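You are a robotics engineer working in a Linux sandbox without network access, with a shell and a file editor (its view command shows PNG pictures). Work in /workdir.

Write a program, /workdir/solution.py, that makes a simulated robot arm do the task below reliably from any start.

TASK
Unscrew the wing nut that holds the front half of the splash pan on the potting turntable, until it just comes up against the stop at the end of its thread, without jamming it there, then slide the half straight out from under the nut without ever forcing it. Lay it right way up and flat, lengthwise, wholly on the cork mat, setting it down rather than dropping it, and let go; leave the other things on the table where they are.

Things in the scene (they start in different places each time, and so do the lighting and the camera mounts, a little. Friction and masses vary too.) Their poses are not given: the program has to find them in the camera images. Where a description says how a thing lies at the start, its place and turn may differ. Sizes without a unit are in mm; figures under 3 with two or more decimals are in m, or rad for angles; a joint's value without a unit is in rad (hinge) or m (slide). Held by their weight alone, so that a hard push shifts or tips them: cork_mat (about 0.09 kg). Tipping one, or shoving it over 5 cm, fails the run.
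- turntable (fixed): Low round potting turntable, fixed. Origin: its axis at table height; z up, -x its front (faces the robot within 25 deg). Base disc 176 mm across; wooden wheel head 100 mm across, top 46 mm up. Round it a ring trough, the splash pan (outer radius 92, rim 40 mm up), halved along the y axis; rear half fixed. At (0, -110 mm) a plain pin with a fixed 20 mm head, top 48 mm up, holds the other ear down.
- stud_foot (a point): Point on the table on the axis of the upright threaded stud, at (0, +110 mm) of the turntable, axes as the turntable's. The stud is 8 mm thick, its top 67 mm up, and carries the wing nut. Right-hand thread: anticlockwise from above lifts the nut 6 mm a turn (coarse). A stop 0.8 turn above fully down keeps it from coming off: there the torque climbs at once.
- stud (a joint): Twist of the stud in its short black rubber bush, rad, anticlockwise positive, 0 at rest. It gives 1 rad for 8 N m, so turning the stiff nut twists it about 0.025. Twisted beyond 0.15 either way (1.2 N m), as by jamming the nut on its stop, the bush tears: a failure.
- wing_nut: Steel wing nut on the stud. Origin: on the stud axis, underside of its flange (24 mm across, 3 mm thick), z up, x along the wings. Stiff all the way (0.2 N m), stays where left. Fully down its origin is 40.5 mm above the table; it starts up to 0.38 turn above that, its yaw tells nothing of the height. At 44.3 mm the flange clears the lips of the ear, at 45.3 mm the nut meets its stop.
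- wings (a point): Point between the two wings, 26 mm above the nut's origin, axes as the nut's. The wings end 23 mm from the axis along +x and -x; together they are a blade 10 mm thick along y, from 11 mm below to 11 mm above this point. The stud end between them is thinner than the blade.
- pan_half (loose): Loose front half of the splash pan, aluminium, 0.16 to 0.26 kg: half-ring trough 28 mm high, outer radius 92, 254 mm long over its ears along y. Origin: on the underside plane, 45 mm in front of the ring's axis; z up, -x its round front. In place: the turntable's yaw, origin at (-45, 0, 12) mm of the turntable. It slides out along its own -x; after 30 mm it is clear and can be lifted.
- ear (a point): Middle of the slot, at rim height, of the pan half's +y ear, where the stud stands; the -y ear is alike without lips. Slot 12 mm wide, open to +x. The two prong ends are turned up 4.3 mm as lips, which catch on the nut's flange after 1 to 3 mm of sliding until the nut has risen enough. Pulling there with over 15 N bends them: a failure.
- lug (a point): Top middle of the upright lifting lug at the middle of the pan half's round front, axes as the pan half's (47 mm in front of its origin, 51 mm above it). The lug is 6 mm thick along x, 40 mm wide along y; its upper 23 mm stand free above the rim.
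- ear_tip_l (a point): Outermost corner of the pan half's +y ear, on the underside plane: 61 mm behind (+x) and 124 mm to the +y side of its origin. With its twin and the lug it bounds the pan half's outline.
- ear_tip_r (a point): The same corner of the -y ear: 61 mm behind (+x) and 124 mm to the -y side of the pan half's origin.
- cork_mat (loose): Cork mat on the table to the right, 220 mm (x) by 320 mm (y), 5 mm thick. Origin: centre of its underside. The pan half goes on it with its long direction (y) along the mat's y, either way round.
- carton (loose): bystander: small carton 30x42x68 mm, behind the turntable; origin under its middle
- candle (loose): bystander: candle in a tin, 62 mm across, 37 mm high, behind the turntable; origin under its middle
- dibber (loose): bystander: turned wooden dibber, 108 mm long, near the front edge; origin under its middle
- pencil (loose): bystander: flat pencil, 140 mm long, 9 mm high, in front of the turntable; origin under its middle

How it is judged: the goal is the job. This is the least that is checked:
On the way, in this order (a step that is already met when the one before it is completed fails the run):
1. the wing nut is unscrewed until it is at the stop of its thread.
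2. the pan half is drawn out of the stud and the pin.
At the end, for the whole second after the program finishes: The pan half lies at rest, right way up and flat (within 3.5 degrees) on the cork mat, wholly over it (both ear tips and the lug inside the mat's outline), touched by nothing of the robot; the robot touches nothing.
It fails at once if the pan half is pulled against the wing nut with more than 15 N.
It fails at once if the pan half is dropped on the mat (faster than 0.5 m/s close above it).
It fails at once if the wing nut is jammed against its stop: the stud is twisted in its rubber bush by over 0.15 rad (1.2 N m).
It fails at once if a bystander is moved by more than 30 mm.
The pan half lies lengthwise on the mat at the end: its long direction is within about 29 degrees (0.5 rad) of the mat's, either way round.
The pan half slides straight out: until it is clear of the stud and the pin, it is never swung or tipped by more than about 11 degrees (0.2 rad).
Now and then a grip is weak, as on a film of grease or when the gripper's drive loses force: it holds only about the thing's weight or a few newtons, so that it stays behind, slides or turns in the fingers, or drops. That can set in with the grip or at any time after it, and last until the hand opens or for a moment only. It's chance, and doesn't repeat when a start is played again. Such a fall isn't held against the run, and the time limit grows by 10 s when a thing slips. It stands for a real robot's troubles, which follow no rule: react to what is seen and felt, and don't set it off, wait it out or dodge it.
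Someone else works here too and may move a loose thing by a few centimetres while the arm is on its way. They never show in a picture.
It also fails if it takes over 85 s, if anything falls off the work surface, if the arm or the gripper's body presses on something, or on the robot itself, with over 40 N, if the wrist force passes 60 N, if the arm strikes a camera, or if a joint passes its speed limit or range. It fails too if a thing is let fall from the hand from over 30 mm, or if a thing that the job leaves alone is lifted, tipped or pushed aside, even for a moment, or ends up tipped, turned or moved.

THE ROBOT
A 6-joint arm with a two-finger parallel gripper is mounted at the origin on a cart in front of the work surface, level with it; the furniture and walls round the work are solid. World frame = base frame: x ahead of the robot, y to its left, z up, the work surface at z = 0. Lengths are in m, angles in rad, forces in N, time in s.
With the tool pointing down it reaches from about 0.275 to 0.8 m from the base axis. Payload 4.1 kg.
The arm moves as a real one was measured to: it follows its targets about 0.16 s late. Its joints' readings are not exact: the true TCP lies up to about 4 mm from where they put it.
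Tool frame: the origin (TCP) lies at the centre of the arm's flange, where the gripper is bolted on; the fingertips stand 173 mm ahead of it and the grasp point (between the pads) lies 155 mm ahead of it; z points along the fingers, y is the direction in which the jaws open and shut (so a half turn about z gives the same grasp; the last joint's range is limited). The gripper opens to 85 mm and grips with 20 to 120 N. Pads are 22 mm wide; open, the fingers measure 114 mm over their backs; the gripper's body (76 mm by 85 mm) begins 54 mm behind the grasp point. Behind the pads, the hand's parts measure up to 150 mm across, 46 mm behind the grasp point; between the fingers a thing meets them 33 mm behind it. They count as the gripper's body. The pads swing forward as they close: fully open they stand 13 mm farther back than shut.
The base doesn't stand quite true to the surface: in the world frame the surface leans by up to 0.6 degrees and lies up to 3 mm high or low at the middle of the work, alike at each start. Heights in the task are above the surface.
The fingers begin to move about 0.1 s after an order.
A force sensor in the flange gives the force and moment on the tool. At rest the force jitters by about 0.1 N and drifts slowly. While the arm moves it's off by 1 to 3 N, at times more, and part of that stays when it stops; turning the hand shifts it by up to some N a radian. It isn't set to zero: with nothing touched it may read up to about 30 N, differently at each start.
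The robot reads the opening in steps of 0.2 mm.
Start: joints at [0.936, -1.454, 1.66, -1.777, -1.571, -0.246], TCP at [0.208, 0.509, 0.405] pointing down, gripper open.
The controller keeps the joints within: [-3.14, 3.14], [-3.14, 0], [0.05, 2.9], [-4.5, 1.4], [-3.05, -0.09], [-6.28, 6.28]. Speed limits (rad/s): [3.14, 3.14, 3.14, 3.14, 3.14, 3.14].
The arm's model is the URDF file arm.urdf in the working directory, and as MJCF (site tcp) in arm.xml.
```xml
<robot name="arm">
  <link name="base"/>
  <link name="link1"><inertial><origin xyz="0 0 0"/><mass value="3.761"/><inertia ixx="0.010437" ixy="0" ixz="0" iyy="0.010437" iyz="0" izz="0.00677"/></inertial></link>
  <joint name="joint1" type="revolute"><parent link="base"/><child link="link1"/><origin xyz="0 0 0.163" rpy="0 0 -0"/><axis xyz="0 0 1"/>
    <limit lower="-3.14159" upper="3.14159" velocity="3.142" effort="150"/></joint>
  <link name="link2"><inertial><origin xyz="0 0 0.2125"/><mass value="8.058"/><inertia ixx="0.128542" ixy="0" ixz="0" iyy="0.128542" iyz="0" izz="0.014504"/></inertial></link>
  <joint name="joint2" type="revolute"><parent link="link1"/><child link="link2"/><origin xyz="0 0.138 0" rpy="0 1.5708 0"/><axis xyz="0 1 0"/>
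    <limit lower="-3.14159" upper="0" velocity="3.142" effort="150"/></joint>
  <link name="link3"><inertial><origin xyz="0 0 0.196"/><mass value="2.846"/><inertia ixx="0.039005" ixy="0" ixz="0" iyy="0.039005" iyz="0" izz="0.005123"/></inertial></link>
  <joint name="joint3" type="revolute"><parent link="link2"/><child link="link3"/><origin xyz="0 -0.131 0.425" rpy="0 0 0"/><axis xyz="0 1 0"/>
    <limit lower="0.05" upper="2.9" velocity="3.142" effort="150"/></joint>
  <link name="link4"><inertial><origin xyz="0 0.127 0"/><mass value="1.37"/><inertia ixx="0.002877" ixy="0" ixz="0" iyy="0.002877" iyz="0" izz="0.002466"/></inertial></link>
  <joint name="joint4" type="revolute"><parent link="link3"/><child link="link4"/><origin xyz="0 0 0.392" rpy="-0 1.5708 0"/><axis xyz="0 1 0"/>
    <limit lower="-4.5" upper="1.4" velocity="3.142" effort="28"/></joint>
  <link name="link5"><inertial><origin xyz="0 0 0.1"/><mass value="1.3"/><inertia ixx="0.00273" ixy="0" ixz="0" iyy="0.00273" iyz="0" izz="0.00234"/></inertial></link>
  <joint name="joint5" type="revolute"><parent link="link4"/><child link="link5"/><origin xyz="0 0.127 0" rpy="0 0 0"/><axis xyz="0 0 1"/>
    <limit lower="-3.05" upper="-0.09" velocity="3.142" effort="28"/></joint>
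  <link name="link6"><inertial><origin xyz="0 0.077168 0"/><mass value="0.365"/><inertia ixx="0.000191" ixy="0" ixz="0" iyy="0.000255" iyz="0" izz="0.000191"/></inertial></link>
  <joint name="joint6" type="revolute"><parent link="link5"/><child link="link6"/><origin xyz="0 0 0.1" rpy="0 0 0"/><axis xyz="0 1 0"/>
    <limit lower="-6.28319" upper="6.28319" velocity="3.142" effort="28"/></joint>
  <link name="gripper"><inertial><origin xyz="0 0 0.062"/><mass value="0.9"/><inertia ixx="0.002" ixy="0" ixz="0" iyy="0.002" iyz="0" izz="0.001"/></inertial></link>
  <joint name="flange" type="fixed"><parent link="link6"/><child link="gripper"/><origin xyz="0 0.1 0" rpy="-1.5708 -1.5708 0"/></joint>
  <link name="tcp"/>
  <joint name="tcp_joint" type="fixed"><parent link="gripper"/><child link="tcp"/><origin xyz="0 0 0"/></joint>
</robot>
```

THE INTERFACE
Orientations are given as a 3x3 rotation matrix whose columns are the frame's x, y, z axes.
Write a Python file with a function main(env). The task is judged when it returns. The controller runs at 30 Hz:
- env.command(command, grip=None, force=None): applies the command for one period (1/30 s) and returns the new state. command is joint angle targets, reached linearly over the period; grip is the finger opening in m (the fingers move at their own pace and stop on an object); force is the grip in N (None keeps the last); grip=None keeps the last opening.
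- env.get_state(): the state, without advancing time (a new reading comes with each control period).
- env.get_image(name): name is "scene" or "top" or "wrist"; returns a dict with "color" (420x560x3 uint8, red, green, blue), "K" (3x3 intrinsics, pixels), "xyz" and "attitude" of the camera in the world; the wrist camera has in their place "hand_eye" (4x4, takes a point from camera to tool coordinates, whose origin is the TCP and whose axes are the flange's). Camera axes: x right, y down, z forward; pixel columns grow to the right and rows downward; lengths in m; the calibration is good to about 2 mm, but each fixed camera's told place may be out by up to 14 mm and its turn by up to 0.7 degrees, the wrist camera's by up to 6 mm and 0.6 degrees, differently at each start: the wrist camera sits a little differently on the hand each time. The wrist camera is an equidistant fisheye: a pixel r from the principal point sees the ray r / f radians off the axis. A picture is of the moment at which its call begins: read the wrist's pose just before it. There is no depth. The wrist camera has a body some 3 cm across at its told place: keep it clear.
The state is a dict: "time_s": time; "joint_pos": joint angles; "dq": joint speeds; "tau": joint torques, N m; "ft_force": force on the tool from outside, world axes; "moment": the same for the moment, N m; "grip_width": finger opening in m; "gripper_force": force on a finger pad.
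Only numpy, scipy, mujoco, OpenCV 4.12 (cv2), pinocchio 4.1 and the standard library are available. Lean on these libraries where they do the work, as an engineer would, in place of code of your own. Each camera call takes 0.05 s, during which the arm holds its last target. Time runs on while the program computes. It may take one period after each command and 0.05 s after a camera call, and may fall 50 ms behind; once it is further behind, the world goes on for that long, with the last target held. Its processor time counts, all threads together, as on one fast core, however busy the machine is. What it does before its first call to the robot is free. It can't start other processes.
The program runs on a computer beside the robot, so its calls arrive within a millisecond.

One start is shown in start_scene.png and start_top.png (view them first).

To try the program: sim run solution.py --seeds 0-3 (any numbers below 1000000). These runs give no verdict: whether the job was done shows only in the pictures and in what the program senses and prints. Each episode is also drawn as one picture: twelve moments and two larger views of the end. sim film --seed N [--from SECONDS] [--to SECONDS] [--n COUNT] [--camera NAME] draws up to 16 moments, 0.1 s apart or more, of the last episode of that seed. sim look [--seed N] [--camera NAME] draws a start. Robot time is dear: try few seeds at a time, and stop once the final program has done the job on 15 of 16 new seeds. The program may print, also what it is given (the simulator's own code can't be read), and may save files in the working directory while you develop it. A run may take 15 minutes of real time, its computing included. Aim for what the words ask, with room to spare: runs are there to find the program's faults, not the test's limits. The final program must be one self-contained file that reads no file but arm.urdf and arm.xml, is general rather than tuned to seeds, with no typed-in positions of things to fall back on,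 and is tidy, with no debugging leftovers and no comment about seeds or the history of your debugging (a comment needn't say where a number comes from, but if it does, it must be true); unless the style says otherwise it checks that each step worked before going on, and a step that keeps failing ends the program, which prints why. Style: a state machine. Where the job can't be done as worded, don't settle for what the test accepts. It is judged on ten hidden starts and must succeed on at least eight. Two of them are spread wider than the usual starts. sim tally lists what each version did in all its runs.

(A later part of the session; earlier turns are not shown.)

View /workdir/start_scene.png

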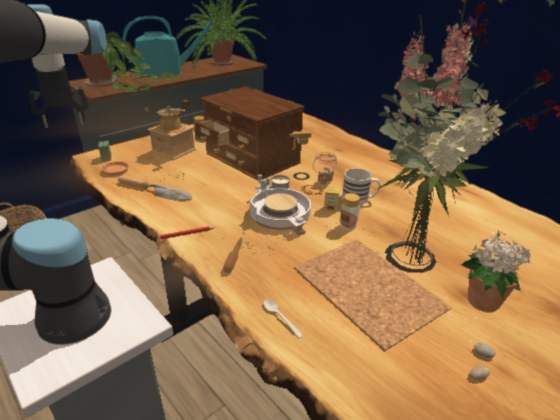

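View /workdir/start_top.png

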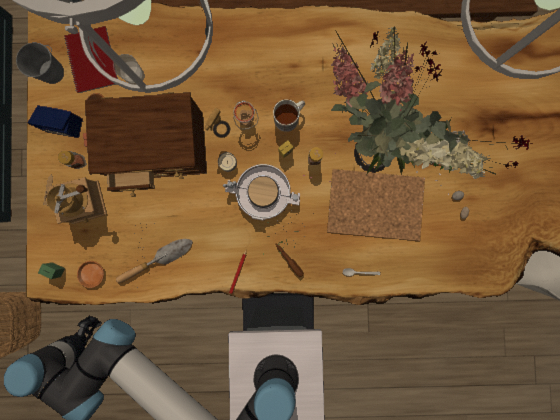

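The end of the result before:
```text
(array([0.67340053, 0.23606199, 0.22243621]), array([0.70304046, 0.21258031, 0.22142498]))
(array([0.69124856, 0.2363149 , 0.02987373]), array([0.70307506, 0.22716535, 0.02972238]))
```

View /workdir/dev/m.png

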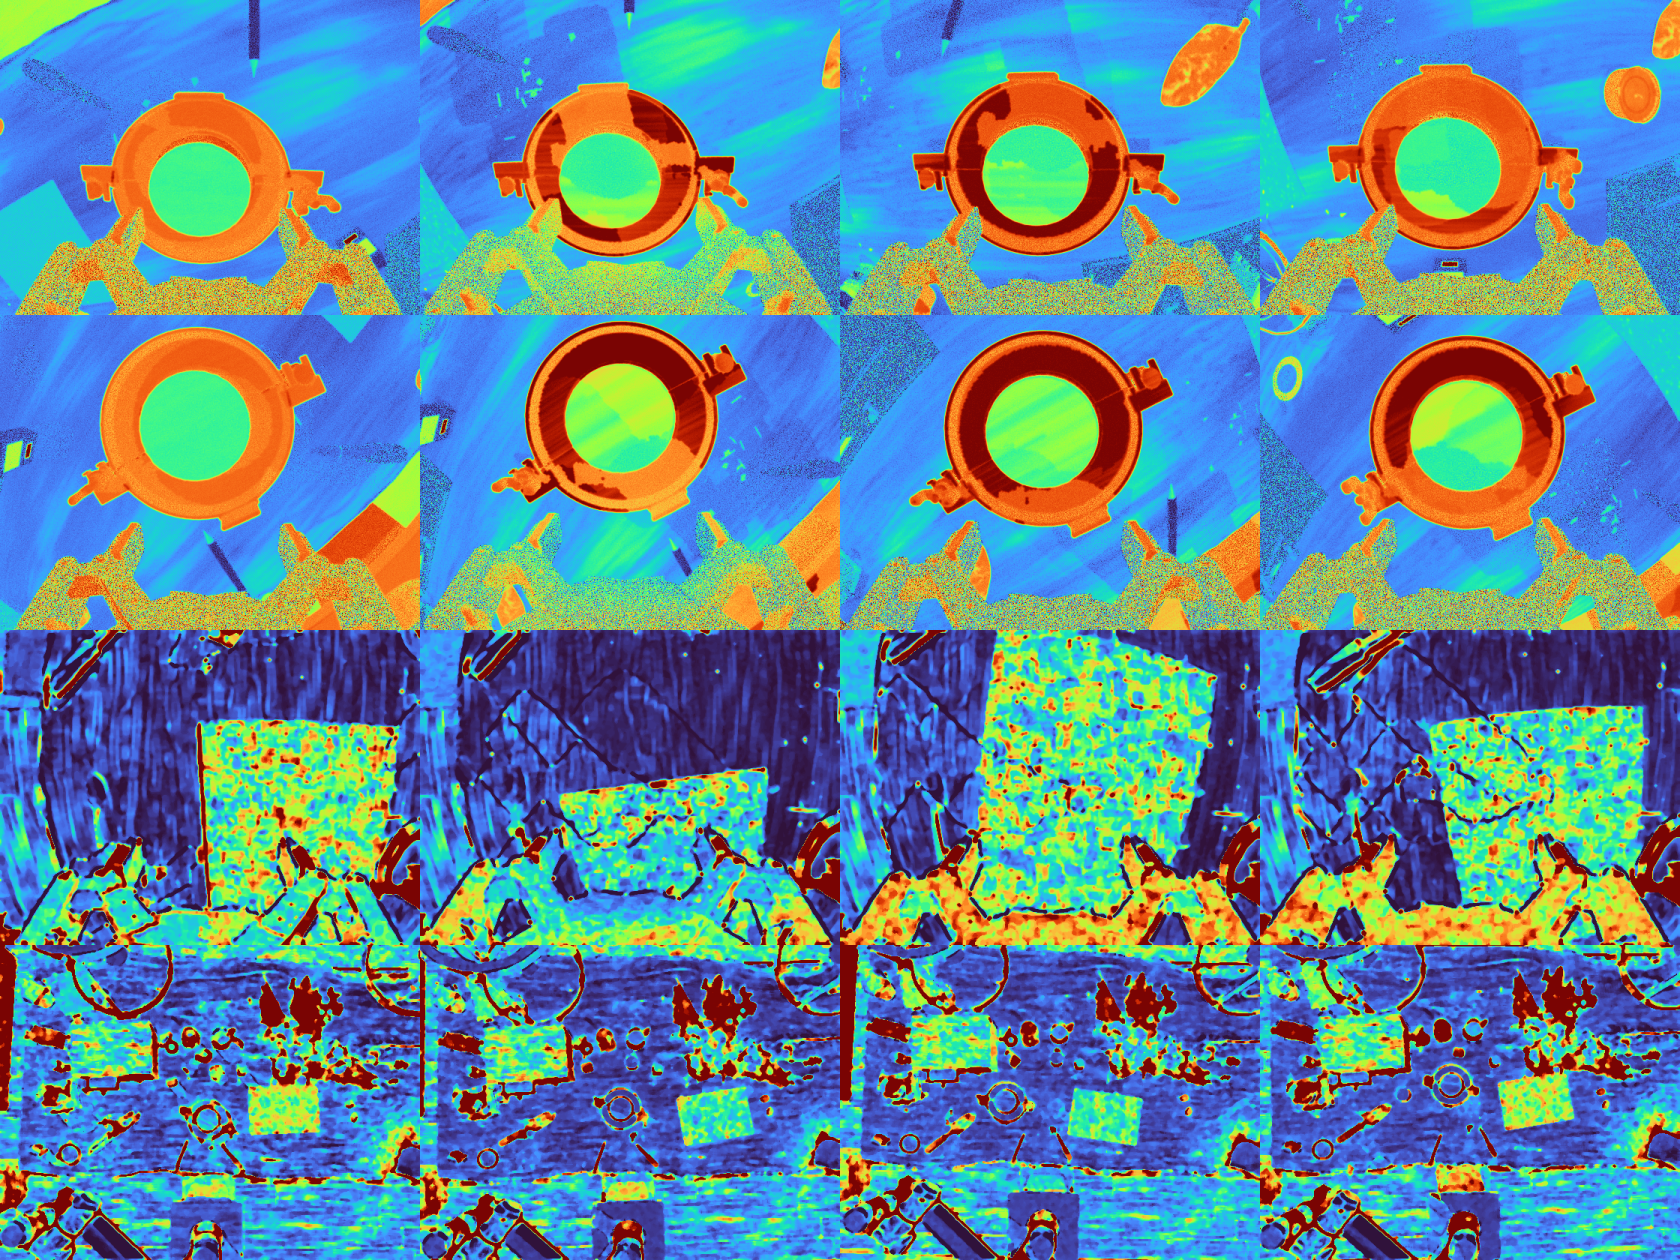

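```bash
cd /workdir; cat > dev/vis.py <<'E'
import numpy as np, cv2
from scipy.optimize import least_squares
from scipy.ndimage import map_coordinates
from scipy.spatial.transform import Rotation as Rot
MM=1e-3
def pose(xyz=(0,0,0),rotvec=(0,0,0)):
    T=np.eye(4); T[:3,:3]=Rot.from_rotvec(rotvec).as_matrix(); T[:3,3]=xyz; return T
def flat_pose(x,y,z,yaw): return pose((x,y,z),(0,0,yaw))
def apply(T,p): return np.asarray(p)@T[:3,:3].T+T[:3,3]
def yaw_of(T): return np.arctan2(T[1,0],T[0,0])
def prism(xy,z0,z1): return MM*np.array([(x,y,z) for z in (z0,z1) for x,y in xy],float)
def box(x0,x1,y0,y1,z0,z1): return prism([(x0,y0),(x1,y0),(x1,y1),(x0,y1)],z0,z1)
def arc(r,a,x=0,y=0): return [(x+r*np.cos(t),y+r*np.sin(t)) for t in a]
def disc(r,z0,z1,x=0,y=0,n=16): return prism(arc(r,np.arange(n)*2*np.pi/n,x,y),z0,z1)
class View:
    def __init__(s,im,tool=None):
        s.rgb=im['color']; s.K=im['K']; s.tool=tool
        if tool is None:
            s.mount=np.eye(4); s.mount[:3,:3]=im['attitude']; s.mount[:3,3]=im['xyz']
        else: s.mount=im['hand_eye']
        c=cv2.GaussianBlur(s.rgb.astype('f4'),(0,0),.6)
        s.grey=np.minimum((c[...,2]+1)/(np.maximum(c[...,0],c[...,1])+6),.75)
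        dark=(cv2.blur(c.max(2),(5,5))<22).astype('u1')
        s.valid=cv2.dilate(dark,np.ones((15,15),'u1'))==0
    def project(s,p,fix):
        c=apply(np.linalg.inv(s.tool@s.mount@fix),p)
        r=np.hypot(c[...,0],c[...,1])+1e-9
        return c[...,:2]*(np.arctan2(r,c[...,2])/r*s.K[0,0])[...,None]+s.K[:2,2]
def sample(img,uv,order=1): return map_coordinates(img,[uv[...,1],uv[...,0]],order=order,mode='constant')
def silhouette(view,pieces,T,fix):
    mask=np.zeros(view.grey.shape,'u1'); hulls=[]
    for piece in pieces:
        uv=view.project(apply(T,piece),fix); i=cv2.convexHull(uv.astype('f4'),returnPoints=False)[:,0]
        cv2.fillConvexPoly(mask,np.rint(uv[i]*16).astype('i4'),1,shift=4); hulls.append((piece[i],uv[i]))
    return mask,hulls
def outline(view,pieces,T,fix,hide=()):
    mask,hulls=silhouette(view,list(pieces)+list(hide),T,fix)
    a,b,d=[],[],[]
    for P,uv in hulls[:len(pieces)]:
        a.append(P); b.append(np.roll(P,-1,0)); d.append(np.roll(uv,-1,0)-uv)
    a,b,d=map(np.vstack,(a,b,d)); L=np.linalg.norm(d,axis=1)
    s=np.arange(1.,L.sum(),2.5); cum=np.r_[0,np.cumsum(L)]; i=np.searchsorted(cum,s)-1
    P=a[i]+(b-a)[i]*((s-cum[i])/L[i])[:,None]; n=np.c_[d[i,1],-d[i,0]]/L[i,None]
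    uv=view.project(apply(T,P),fix)
    keep=(sample(mask,uv+2*n,0)==0)&(sample(mask,uv+4*n,0)==0)&sample(view.valid,uv,0)
    return P[keep],n[keep],uv[keep]
def find_edges(view,uv,n,reach):
    t=np.arange(-reach-2,reach+2.1,.5)
    line=uv[:,None]+t[:,None]*n[:,None]
    g=sample(view.grey,line); ok=sample(view.valid,line,0)
    drop=(g[:,:-6]-g[:,6:])*(ok[:,:-6]&ok[:,6:])
    k=np.clip((drop*(1-.3*(t[3:-3]/reach)**2)).argmax(1),1,drop.shape[1]-2); r=np.arange(len(k))
    w=g[r[:,None],np.clip(k[:,None]+np.arange(-1,8),0,len(t)-1)]
    frac=np.clip((w-w[:,-1:])/np.maximum(w[:,:1]-w[:,-1:],1e-3),0,1)
    at=t[k+3]+.5*(frac.sum(1)-4.5)
    return uv+at[:,None]*n,(drop[r,k]>.1)&(w[:,0]>.55)
def fit(views,pieces,T,fix,sig,reaches,fsig=None,hide=(),holes=()):
    sig=np.r_[sig,fsig] if fsig is not None else np.array(sig); x=np.zeros(len(sig))
    def unpack(x):
        v=x*sig; return T@pose(v[:3],v[3:6]),(fix@pose(v[6:9],v[9:]) if fsig is not None else fix)
    for reach in reaches:
        Ti,Fi=unpack(x); obs=[]; total=0
        for v in views:
            for ps,hd,sg in [(pieces,hide,1)]+([(holes,(),-1)] if holes else []):
                P,n,uv=outline(v,ps,Ti,Fi,hd); total+=len(P)
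                if len(P)==0: continue
                e,ok=find_edges(v,uv,sg*n,reach); obs.append((v,P[ok],n[ok],e[ok]))
        def res(x):
            Ti,Fi=unpack(x)
            return np.concatenate([((v.project(apply(Ti,P),Fi)-e)*n).sum(1) for v,P,n,e in obs])
        c=max(.7,reach/4)
        def cost(x):
            r=res(x); return np.r_[np.sign(r)*c*np.sqrt(np.log1p((r/c)**2))/2,x]
        x=least_squares(cost,x,max_nfev=6,x_scale='jac').x
    r=res(x)
    return *unpack(x),(np.abs(r)<1.5).sum()/max(total,1),np.median(np.abs(r)),x*sig
E
cat > dev/t1.py <<'E'
import sys,glob,pickle,time; sys.path.insert(0,'dev')
from vis import *
np.set_printoptions(precision=2,suppress=True,linewidth=150)
TT=[disc(92,12,40,n=72),disc(88,0,12,n=48),box(-95,-89,-20,20,30,63),box(-22,-7,88,124,37,40),box(-22,-7,-124,-88,37,40),disc(10,45,48,0,-110)]
HIDE=[disc(26,30,80,0,110),box(-7,18,-126,-90,0,40)]
rows=[]
for f in sorted(glob.glob('dev/e_*.pkl')):
    d=pickle.load(open(f,'rb')); vs=[View(i,i['T']) for i in d['w'][:4]]
    x,y,yaw=d['c']; t=time.process_time()
    T,F,q,m,x=fit(vs,TT,flat_pose(x,y,0,yaw),np.eye(4),[.02,.02,.003,.006,.006,.1],[40,25,12,6,3,3],[.003]*3+[.006]*3,HIDE,[disc(50,46,46,n=48)])
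    print(f,q,m,x*1e3,time.process_time()-t, vs[0].K[0,0])
    d['T']=T;d['F']=F; pickle.dump(d,open(f,'wb'))
    g=np.arange(-40,40,.2)*MM; X,Y=np.meshgrid(g,g)
    ims=[]
    for v,cy in [(vs[0],.11),(vs[2],.11),(vs[1],-.11),(vs[3],-.11)]:
        uv=v.project(apply(T,np.dstack([X,Y+cy,0*X+.04])),F).astype('f4'); o=cv2.remap(v.rgb,uv[...,0],uv[...,1],cv2.INTER_CUBIC)[...,::-1].copy()
        o[::50,::3]=255;o[::3,::50]=255; ims.append(o)
    rows.append(np.hstack(ims))
cv2.imwrite('dev/m.png',np.vstack(rows))
E
OMP_NUM_THREADS=1 python3 dev/t1.py
```

View /workdir/dev/m.png

```text
dev/e_502_0.pkl 0.9304109589041096 0.5278956986110201 [ 19.46   7.04   0.15   0.09  -2.93 -25.19  -1.59  -2.41  -0.58   9.26  -2.6   -8.02] 0.27597378100000003 325.19226210127806
dev/e_559_24.pkl 0.7919687674288901 0.43064243698243687 [16.9  -0.3  -0.96 -3.49 -3.08 13.73  0.44  3.08 -0.05  8.16  1.26 -2.05] 0.27088839 325.19226210127806
dev/e_562_177.pkl 0.7546271813855103 0.4652415983571071 [  7.25   4.46   3.12  -3.89  -1.45 -10.88  -0.92   0.82   3.52   8.72   0.02  -5.95] 0.2818441490000001 325.19226210127806
dev/e_643_45.pkl 0.8547055586130985 0.462130945197082 [  0.8    0.15   1.61  -4.09  -3.77 -24.33   1.86   1.53   2.15  11.6    0.4   -4.51] 0.2728601209999999 325.19226210127806
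```

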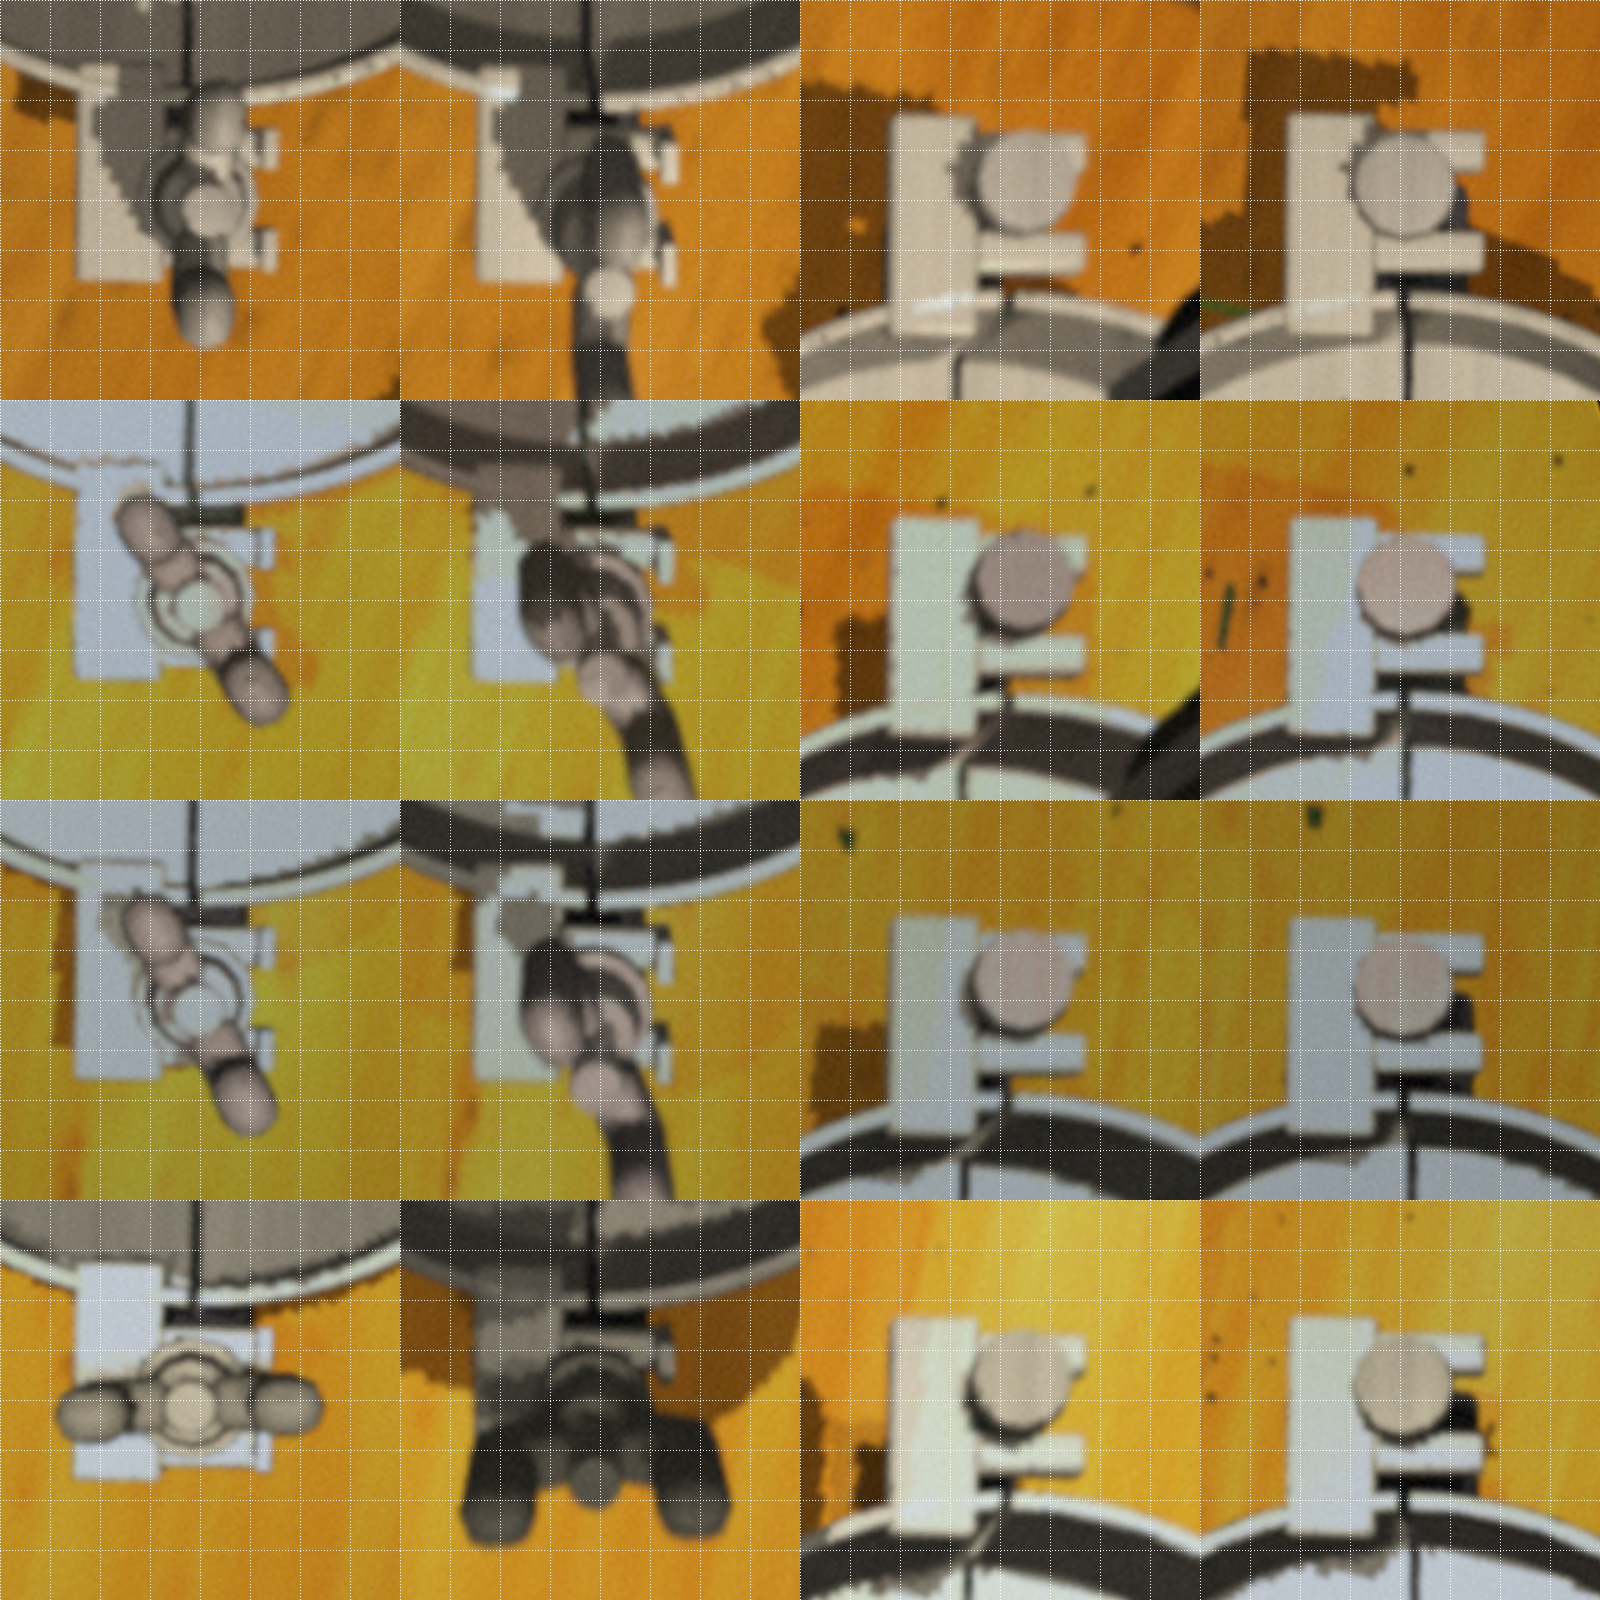

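```bash
cd /workdir; cat > dev/t1.py <<'E'
import sys,glob,pickle,time; sys.path.insert(0,'dev')
from vis import *
np.set_printoptions(precision=2,suppress=True,linewidth=150)
TT=[disc(92,12,40,n=72),disc(88,0,12,n=48),box(-95,-89,-20,20,28,63),box(-23,-6,83,127,37,40),box(-23,-6,-127,-83,37,40),disc(10,45,48,0,-110),box(-6,16,-124,-116,37,40)]
HIDE=[disc(14,0,55,0,110),disc(24,55,80,0,110),box(-6,16,-116,-90,0,38)]
HOLES=[disc(50,46,46,n=48)]
rows=[]
for f in sorted(glob.glob('dev/e_*.pkl')):
    d=pickle.load(open(f,'rb')); vs=[View(i,i['T']) for i in d['w'][:4]]
    x,y,yaw=d['c']; t=time.process_time()
    T,F,q,m,x=fit(vs,TT,flat_pose(x,y,0,yaw),np.eye(4),[.02,.02,.003,.006,.006,.1],[40,25,12,6,3,3],[.003]*3+[.006]*3,HIDE,HOLES)
    print(f,q,m,x*1e3,time.process_time()-t, vs[0].K[0,0])
    d['T']=T;d['F']=F; pickle.dump(d,open(f,'wb'))
    ims=[]
    for v in vs:
        o=cv2.resize(v.rgb[...,::-1],None,fx=2,fy=2)
        for ps,hd,sg in [(TT,HIDE,1),(HOLES,(),-1)]:
            P,n,uv=outline(v,ps,T,F,hd); e,ok=find_edges(v,uv,sg*n,3)
            for a,b in zip(uv[ok],e[ok]): cv2.line(o,tuple((a*2+.5).astype(int)),tuple(((a+(b-a)*10)*2+.5).astype(int)),(255,0,0),1)
        ims.append(o[:720,160:960])
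    rows.append(np.vstack([np.hstack(ims[:2]),np.hstack(ims[2:])]))
cv2.imwrite('dev/m.png',rows[2])
E
OMP_NUM_THREADS=1 python3 dev/t1.py
```

View /workdir/dev/m.png

```text
dev/e_502_0.pkl 0.962409886714727 0.5111892007059677 [ 19.5    7.08   0.24  -0.93  -5.58 -14.56  -1.69  -3.01  -0.67   7.01  -2.23  -9.79] 0.266416204 325.19226210127806
dev/e_559_24.pkl 0.8011695906432749 0.45250095333811363 [16.9  -0.3  -0.98 -3.82 -5.56 26.68  0.45  2.9  -0.14  7.41  1.18 -1.57] 0.246117939 325.19226210127806
dev/e_562_177.pkl 0.7603801900950475 0.476359043503222 [ 7.29  4.49  3.13 -4.55 -4.53  0.65 -1.57  0.43  3.41  7.14  2.48 -6.02] 0.26612983599999995 325.19226210127806
dev/e_643_45.pkl 0.8699315429173249 0.4682225111139487 [  0.81   0.18   1.61  -3.51  -5.75 -11.36   1.62   1.39   2.11  10.99   1.32  -4.81] 0.2473522800000001 325.19226210127806
```

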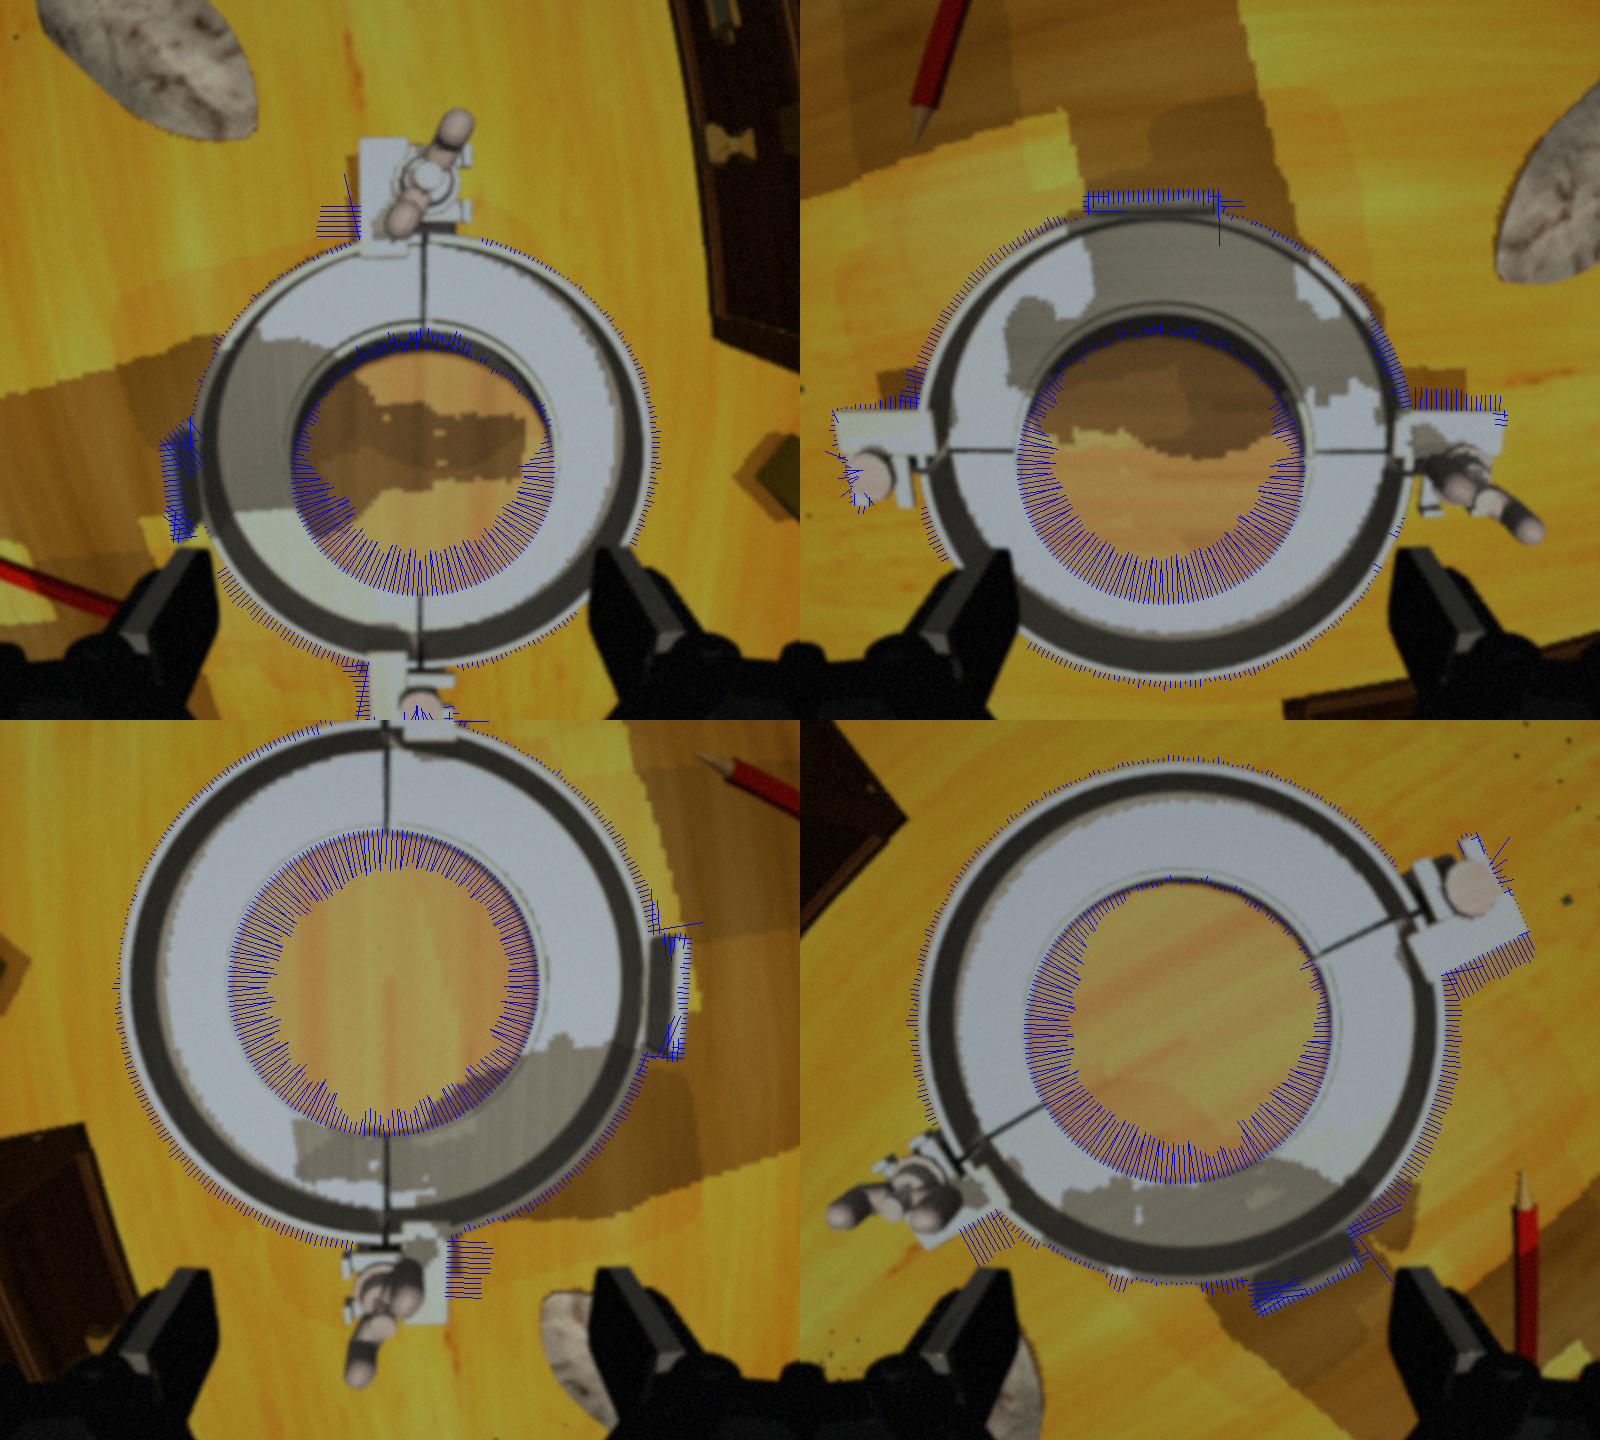

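```bash
cd /workdir; python3 - <<'E'
s=open('dev/vis.py').read()
a=s.index('def find_edges'); b=s.index('def fit(')
s=s[:a]+'''def find_edges(view,uv,n,reach):
    t=np.arange(-reach-2,reach+2.1,.5)
    line=uv[:,None]+t[:,None]*n[:,None]
    g=sample(view.grey,line); ok=sample(view.valid,line,0)
    drop=(g[:,:-6]-g[:,6:])*(ok[:,:-6]&ok[:,6:])
    at=t[3:-3][(drop*(1-.3*(t[3:-3]/reach)**2)).argmax(1)]
    good=drop.max(1)>.1
    w=np.arange(-2,2.1,.5)
    for _ in range(2):
        line=uv[:,None]+(at[:,None]+w)[...,None]*n[:,None]
        blue,warm=sample(view.blue,line),sample(view.warm,line)+1
        m=blue-warm*(blue[:,-1:]/warm[:,-1:])
        frac=np.clip(m/np.maximum(m[:,:1],1e-3),0,1)
        at=at+.5*(frac.sum(1)-4.5)
    return uv+at[:,None]*n,good&(blue[:,0]>.55*warm[:,0])
'''+s[b:]
s=s.replace("c=cv2.GaussianBlur(s.rgb.astype('f4'),(0,0),.6)","s.blue=s.rgb[...,2].astype('f4'); s.warm=s.rgb[...,:2].max(2).astype('f4'); c=cv2.GaussianBlur(s.rgb.astype('f4'),(0,0),.6)").replace("+6),.75)","+6),.85)")
open('dev/vis.py','w').write(s)
s=open('dev/t1.py').read()
s=s.replace("box(-95,-89,-20,20,28,63)","np.vstack([box(-95,-89,-20,20,28,61),box(-93,-91,-18,18,61,63)])").replace("-23,-6","-24,-6")
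open('dev/t1.py','w').write(s)
E
OMP_NUM_THREADS=1 python3 dev/t1.py
```

View /workdir/dev/m.png

```text
dev/e_502_0.pkl 0.9691675231243576 0.3609880746039183 [ 19.58   7.18   0.21   0.86  -1.41 -13.43  -2.03  -2.68  -0.61   8.66  -0.92 -10.9 ] 0.26602709500000005 325.19226210127806
dev/e_559_24.pkl 0.978891820580475 0.28407951196066056 [16.96 -0.22 -1.31  2.23 -1.33 32.02 -1.39  2.8  -0.51  7.53  8.18 -5.85] 0.267096935 325.19226210127806
dev/e_562_177.pkl 0.960863020572002 0.32732501552548887 [ 7.28  4.51  2.72  1.68  2.02  3.95 -2.74  1.08  3.17  9.9   7.14 -8.21] 0.2662627339999999 325.19226210127806
dev/e_643_45.pkl 0.9678778304370721 0.3548879202564286 [  0.68   0.2    1.39   1.62   2.05 -10.26   1.34   1.82   2.01  13.06   2.64  -6.92] 0.25532632600000005 325.19226210127806
```

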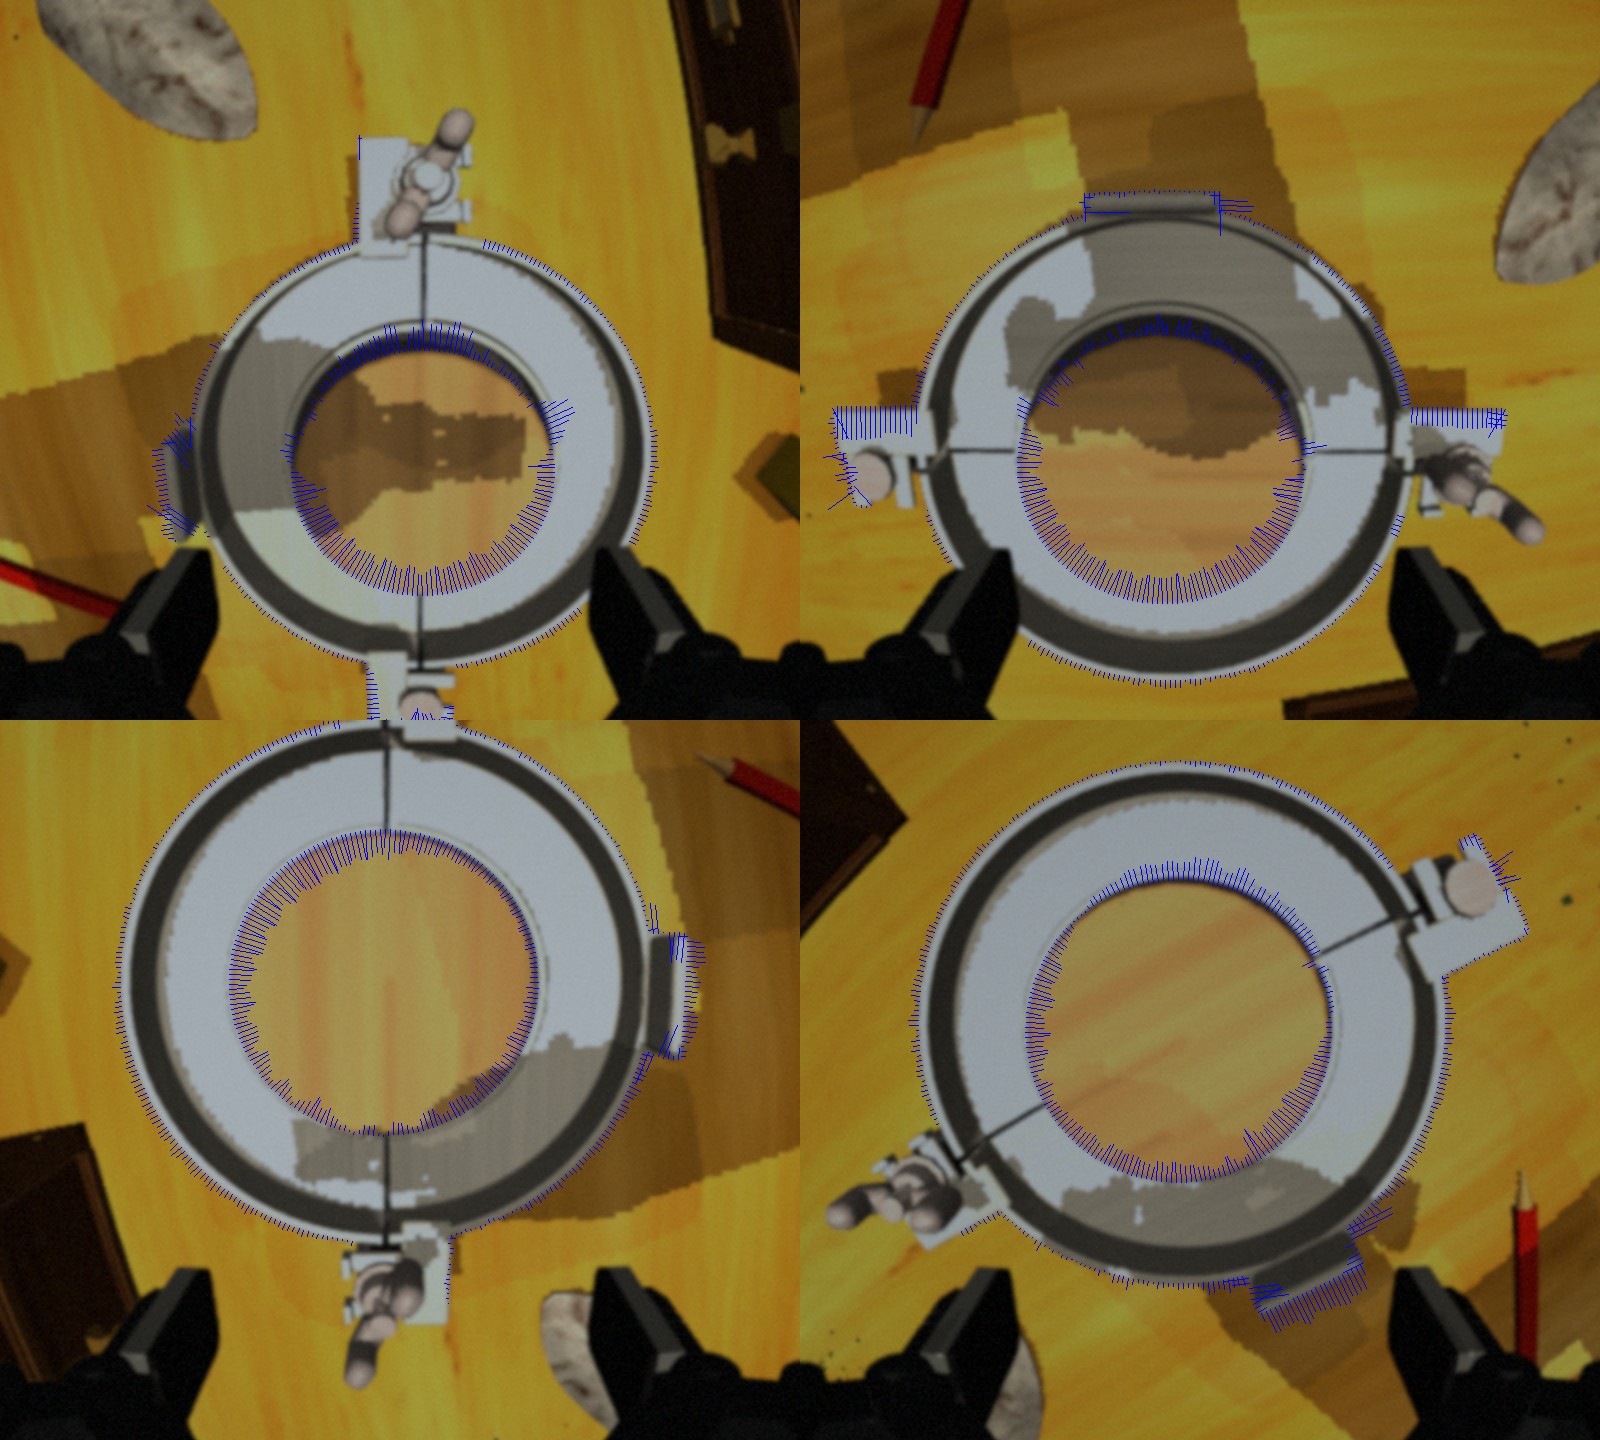

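```bash
cd /workdir; cat > dev/t2.py <<'E'
import sys,glob,pickle,time; sys.path.insert(0,'dev')
from vis import *
np.set_printoptions(precision=2,suppress=True,linewidth=150)
TT=[disc(92,12,40,n=72),disc(88,0,12,n=48),np.vstack([box(-95,-89,-20,20,28,61),box(-93,-91,-19,19,61,63)]),box(-24,-6,83,127,39,40),box(-24,-6,-127,-83,39,40),disc(10,45,48,0,-110),box(-6,16,-124,-116,39,40)]
HIDE=[disc(14,0,55,0,110),disc(24,55,80,0,110),box(-6,16,-116,-90,0,38)]
def horn(s):
    a=np.arange(12)*np.pi/6
    return MM*np.array([(s*(x+rx*np.cos(t)),ry*np.sin(t),z) for x,rx,ry,z in [(10,5,5,10),(15,7.5,5,24),(17,6,5,32),(17.5,4,3.5,35.5),(17.5,1,1,37)] for t in a])
NUT=[horn(1),horn(-1),disc(12,0,3),disc(8,3,14),disc(4.5,0,25)]
EAR=[box(-24,-6,83,127,39,40),box(-6,16,116,124,39,43),box(-6,16,96,104,39,43),disc(92,12,40,n=36),box(-8,8,85,118,0,36)]
rows=[]
for f in sorted(glob.glob('dev/e_*.pkl')):
    d=pickle.load(open(f,'rb')); vs=[View(i,i['T']) for i in d['w'][:4]]
    x,y,yaw=d['c']; t=time.process_time()
    T,F,q,m,x=fit(vs,TT,flat_pose(x,y,0,yaw),np.eye(4),[.02,.02,.003,.006,.006,.1],[40,25,12,6,3,3],[.003]*3+[.006]*3,HIDE)
    print(f,q,m,x*1e3,time.process_time()-t)
    sc=[]; ang=np.radians(np.arange(0,180,4))
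    bg=[silhouette(v,EAR,T,F)[0] for v in vs]
    for a in ang:
        N=T@flat_pose(0,.11,.0416,a); s=0
        for v,b in zip(vs,bg):
            m=(silhouette(v,NUT[:2],N,F)[0]>b)&v.valid; s+=np.clip((v.grey[m]-.52)*8,-1,1).sum()
        sc.append(s)
    a=ang[np.argmax(sc)]; N=T@flat_pose(0,.11,.0416,a); print(np.array(sc).astype(int))
    N2,_,q,m,x=fit(vs,NUT,N,F,[.001,.001,.001,1e-4,1e-4,.1],[4,3,2],hide=[apply(np.linalg.inv(N)@T,p) for p in EAR]); print(np.degrees(a),q,m,x*1e3,time.process_time()-t)
    ims=[]
    for v in vs:
        c=v.project(apply(N,[0,0,.015]),F).astype(int)
        o=cv2.resize(v.rgb[c[1]-50:c[1]+50,c[0]-50:c[0]+50,::-1],None,fx=4,fy=4,interpolation=cv2.INTER_CUBIC)
        for P,uv in silhouette(v,NUT,N2,F)[1]: cv2.polylines(o,[((uv-c+50.5)*4).astype('i4')],True,(255,0,0))
        ims.append(o)
    rows.append(np.hstack(ims))
cv2.imwrite('dev/m.png',np.vstack(rows))
E
OMP_NUM_THREADS=1 python3 dev/t2.py
```

View /workdir/dev/m.png

```text
dev/e_502_0.pkl 0.9879227053140096 0.16983159610806087 [ 19.53   7.06   0.49   2.7    1.07 -13.96  -1.14  -3.58  -0.58   5.85  -4.26 -10.26] 0.14706126299999994
[-1680 -1677 -1668 -1676 -1670 -1653 -1595 -1536 -1488 -1449 -1375 -1352 -1300 -1207 -1094  -911  -658  -381   -86   245   587   944  1293  1520
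  1455  1186   853   533   233   -78  -376  -643  -891 -1080 -1214 -1324 -1415 -1477 -1530 -1584 -1623 -1655 -1664 -1698 -1685]
92.0 0.9259259259259259 0.26030973793294143 [ 0.27  0.15  0.79  0.    0.   20.3 ] 0.203527167
dev/e_559_24.pkl 0.9850498338870431 0.14069128024801705 [16.84 -0.35 -1.08  0.36 -0.94 30.41  0.1   2.27 -0.44  6.04  2.5  -3.95] 0.151070826
[-1663 -1574 -1455 -1316 -1195 -1032  -843  -593  -338   -64   232   522   842  1111  1198  1024   738   421   118  -182  -469  -746  -990 -1179
 -1270 -1356 -1389 -1413 -1450 -1500 -1518 -1563 -1613 -1655 -1696 -1727 -1761 -1761 -1788 -1805 -1802 -1817 -1784 -1784 -1733]
56.0 0.9763779527559056 0.38698412054291753 [  0.01   0.04   0.71  -0.    -0.   -22.2 ] 0.20779714000000005
dev/e_562_177.pkl 0.9772549019607844 0.15302986482003958 [ 7.19  4.44  2.97  0.47 -0.11  3.13 -1.8  -0.02  3.1   6.13  3.44 -6.73] 0.14982295499999998
[-1893 -1821 -1716 -1581 -1450 -1308 -1134  -942  -689  -422  -134   169   487   831  1155  1398  1353  1050   718   385    51  -273  -608  -895
 -1139 -1326 -1449 -1567 -1637 -1706 -1786 -1853 -1917 -1984 -2019 -2043 -2083 -2093 -2107 -2104 -2107 -2096 -2076 -2028 -1990]
59.99999999999999 0.9318181818181818 0.39139659996132875 [ 0.    0.24  0.25 -0.    0.    4.82] 0.20691900900000004
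dev/e_643_45.pkl 0.9892650701899257 0.16968068116826934 [  0.58   0.11   1.63   0.57  -1.04 -11.08   1.77   0.81   1.95   9.68   0.78  -4.49] 0.14658564299999988
[ 1508  1224   897   569   269    -8  -267  -509  -714  -887 -1026 -1151 -1244 -1336 -1386 -1411 -1440 -1459 -1476 -1476 -1468 -1478 -1471 -1491
 -1475 -1413 -1413 -1420 -1420 -1401 -1393 -1351 -1254 -1140  -965  -768  -527  -253    27   287   593   898  1208  1473  1618]
176.0 0.8125 0.4122136841830939 [-0.11 -0.    0.71 -0.   -0.   11.55] 0.20699127899999992
```

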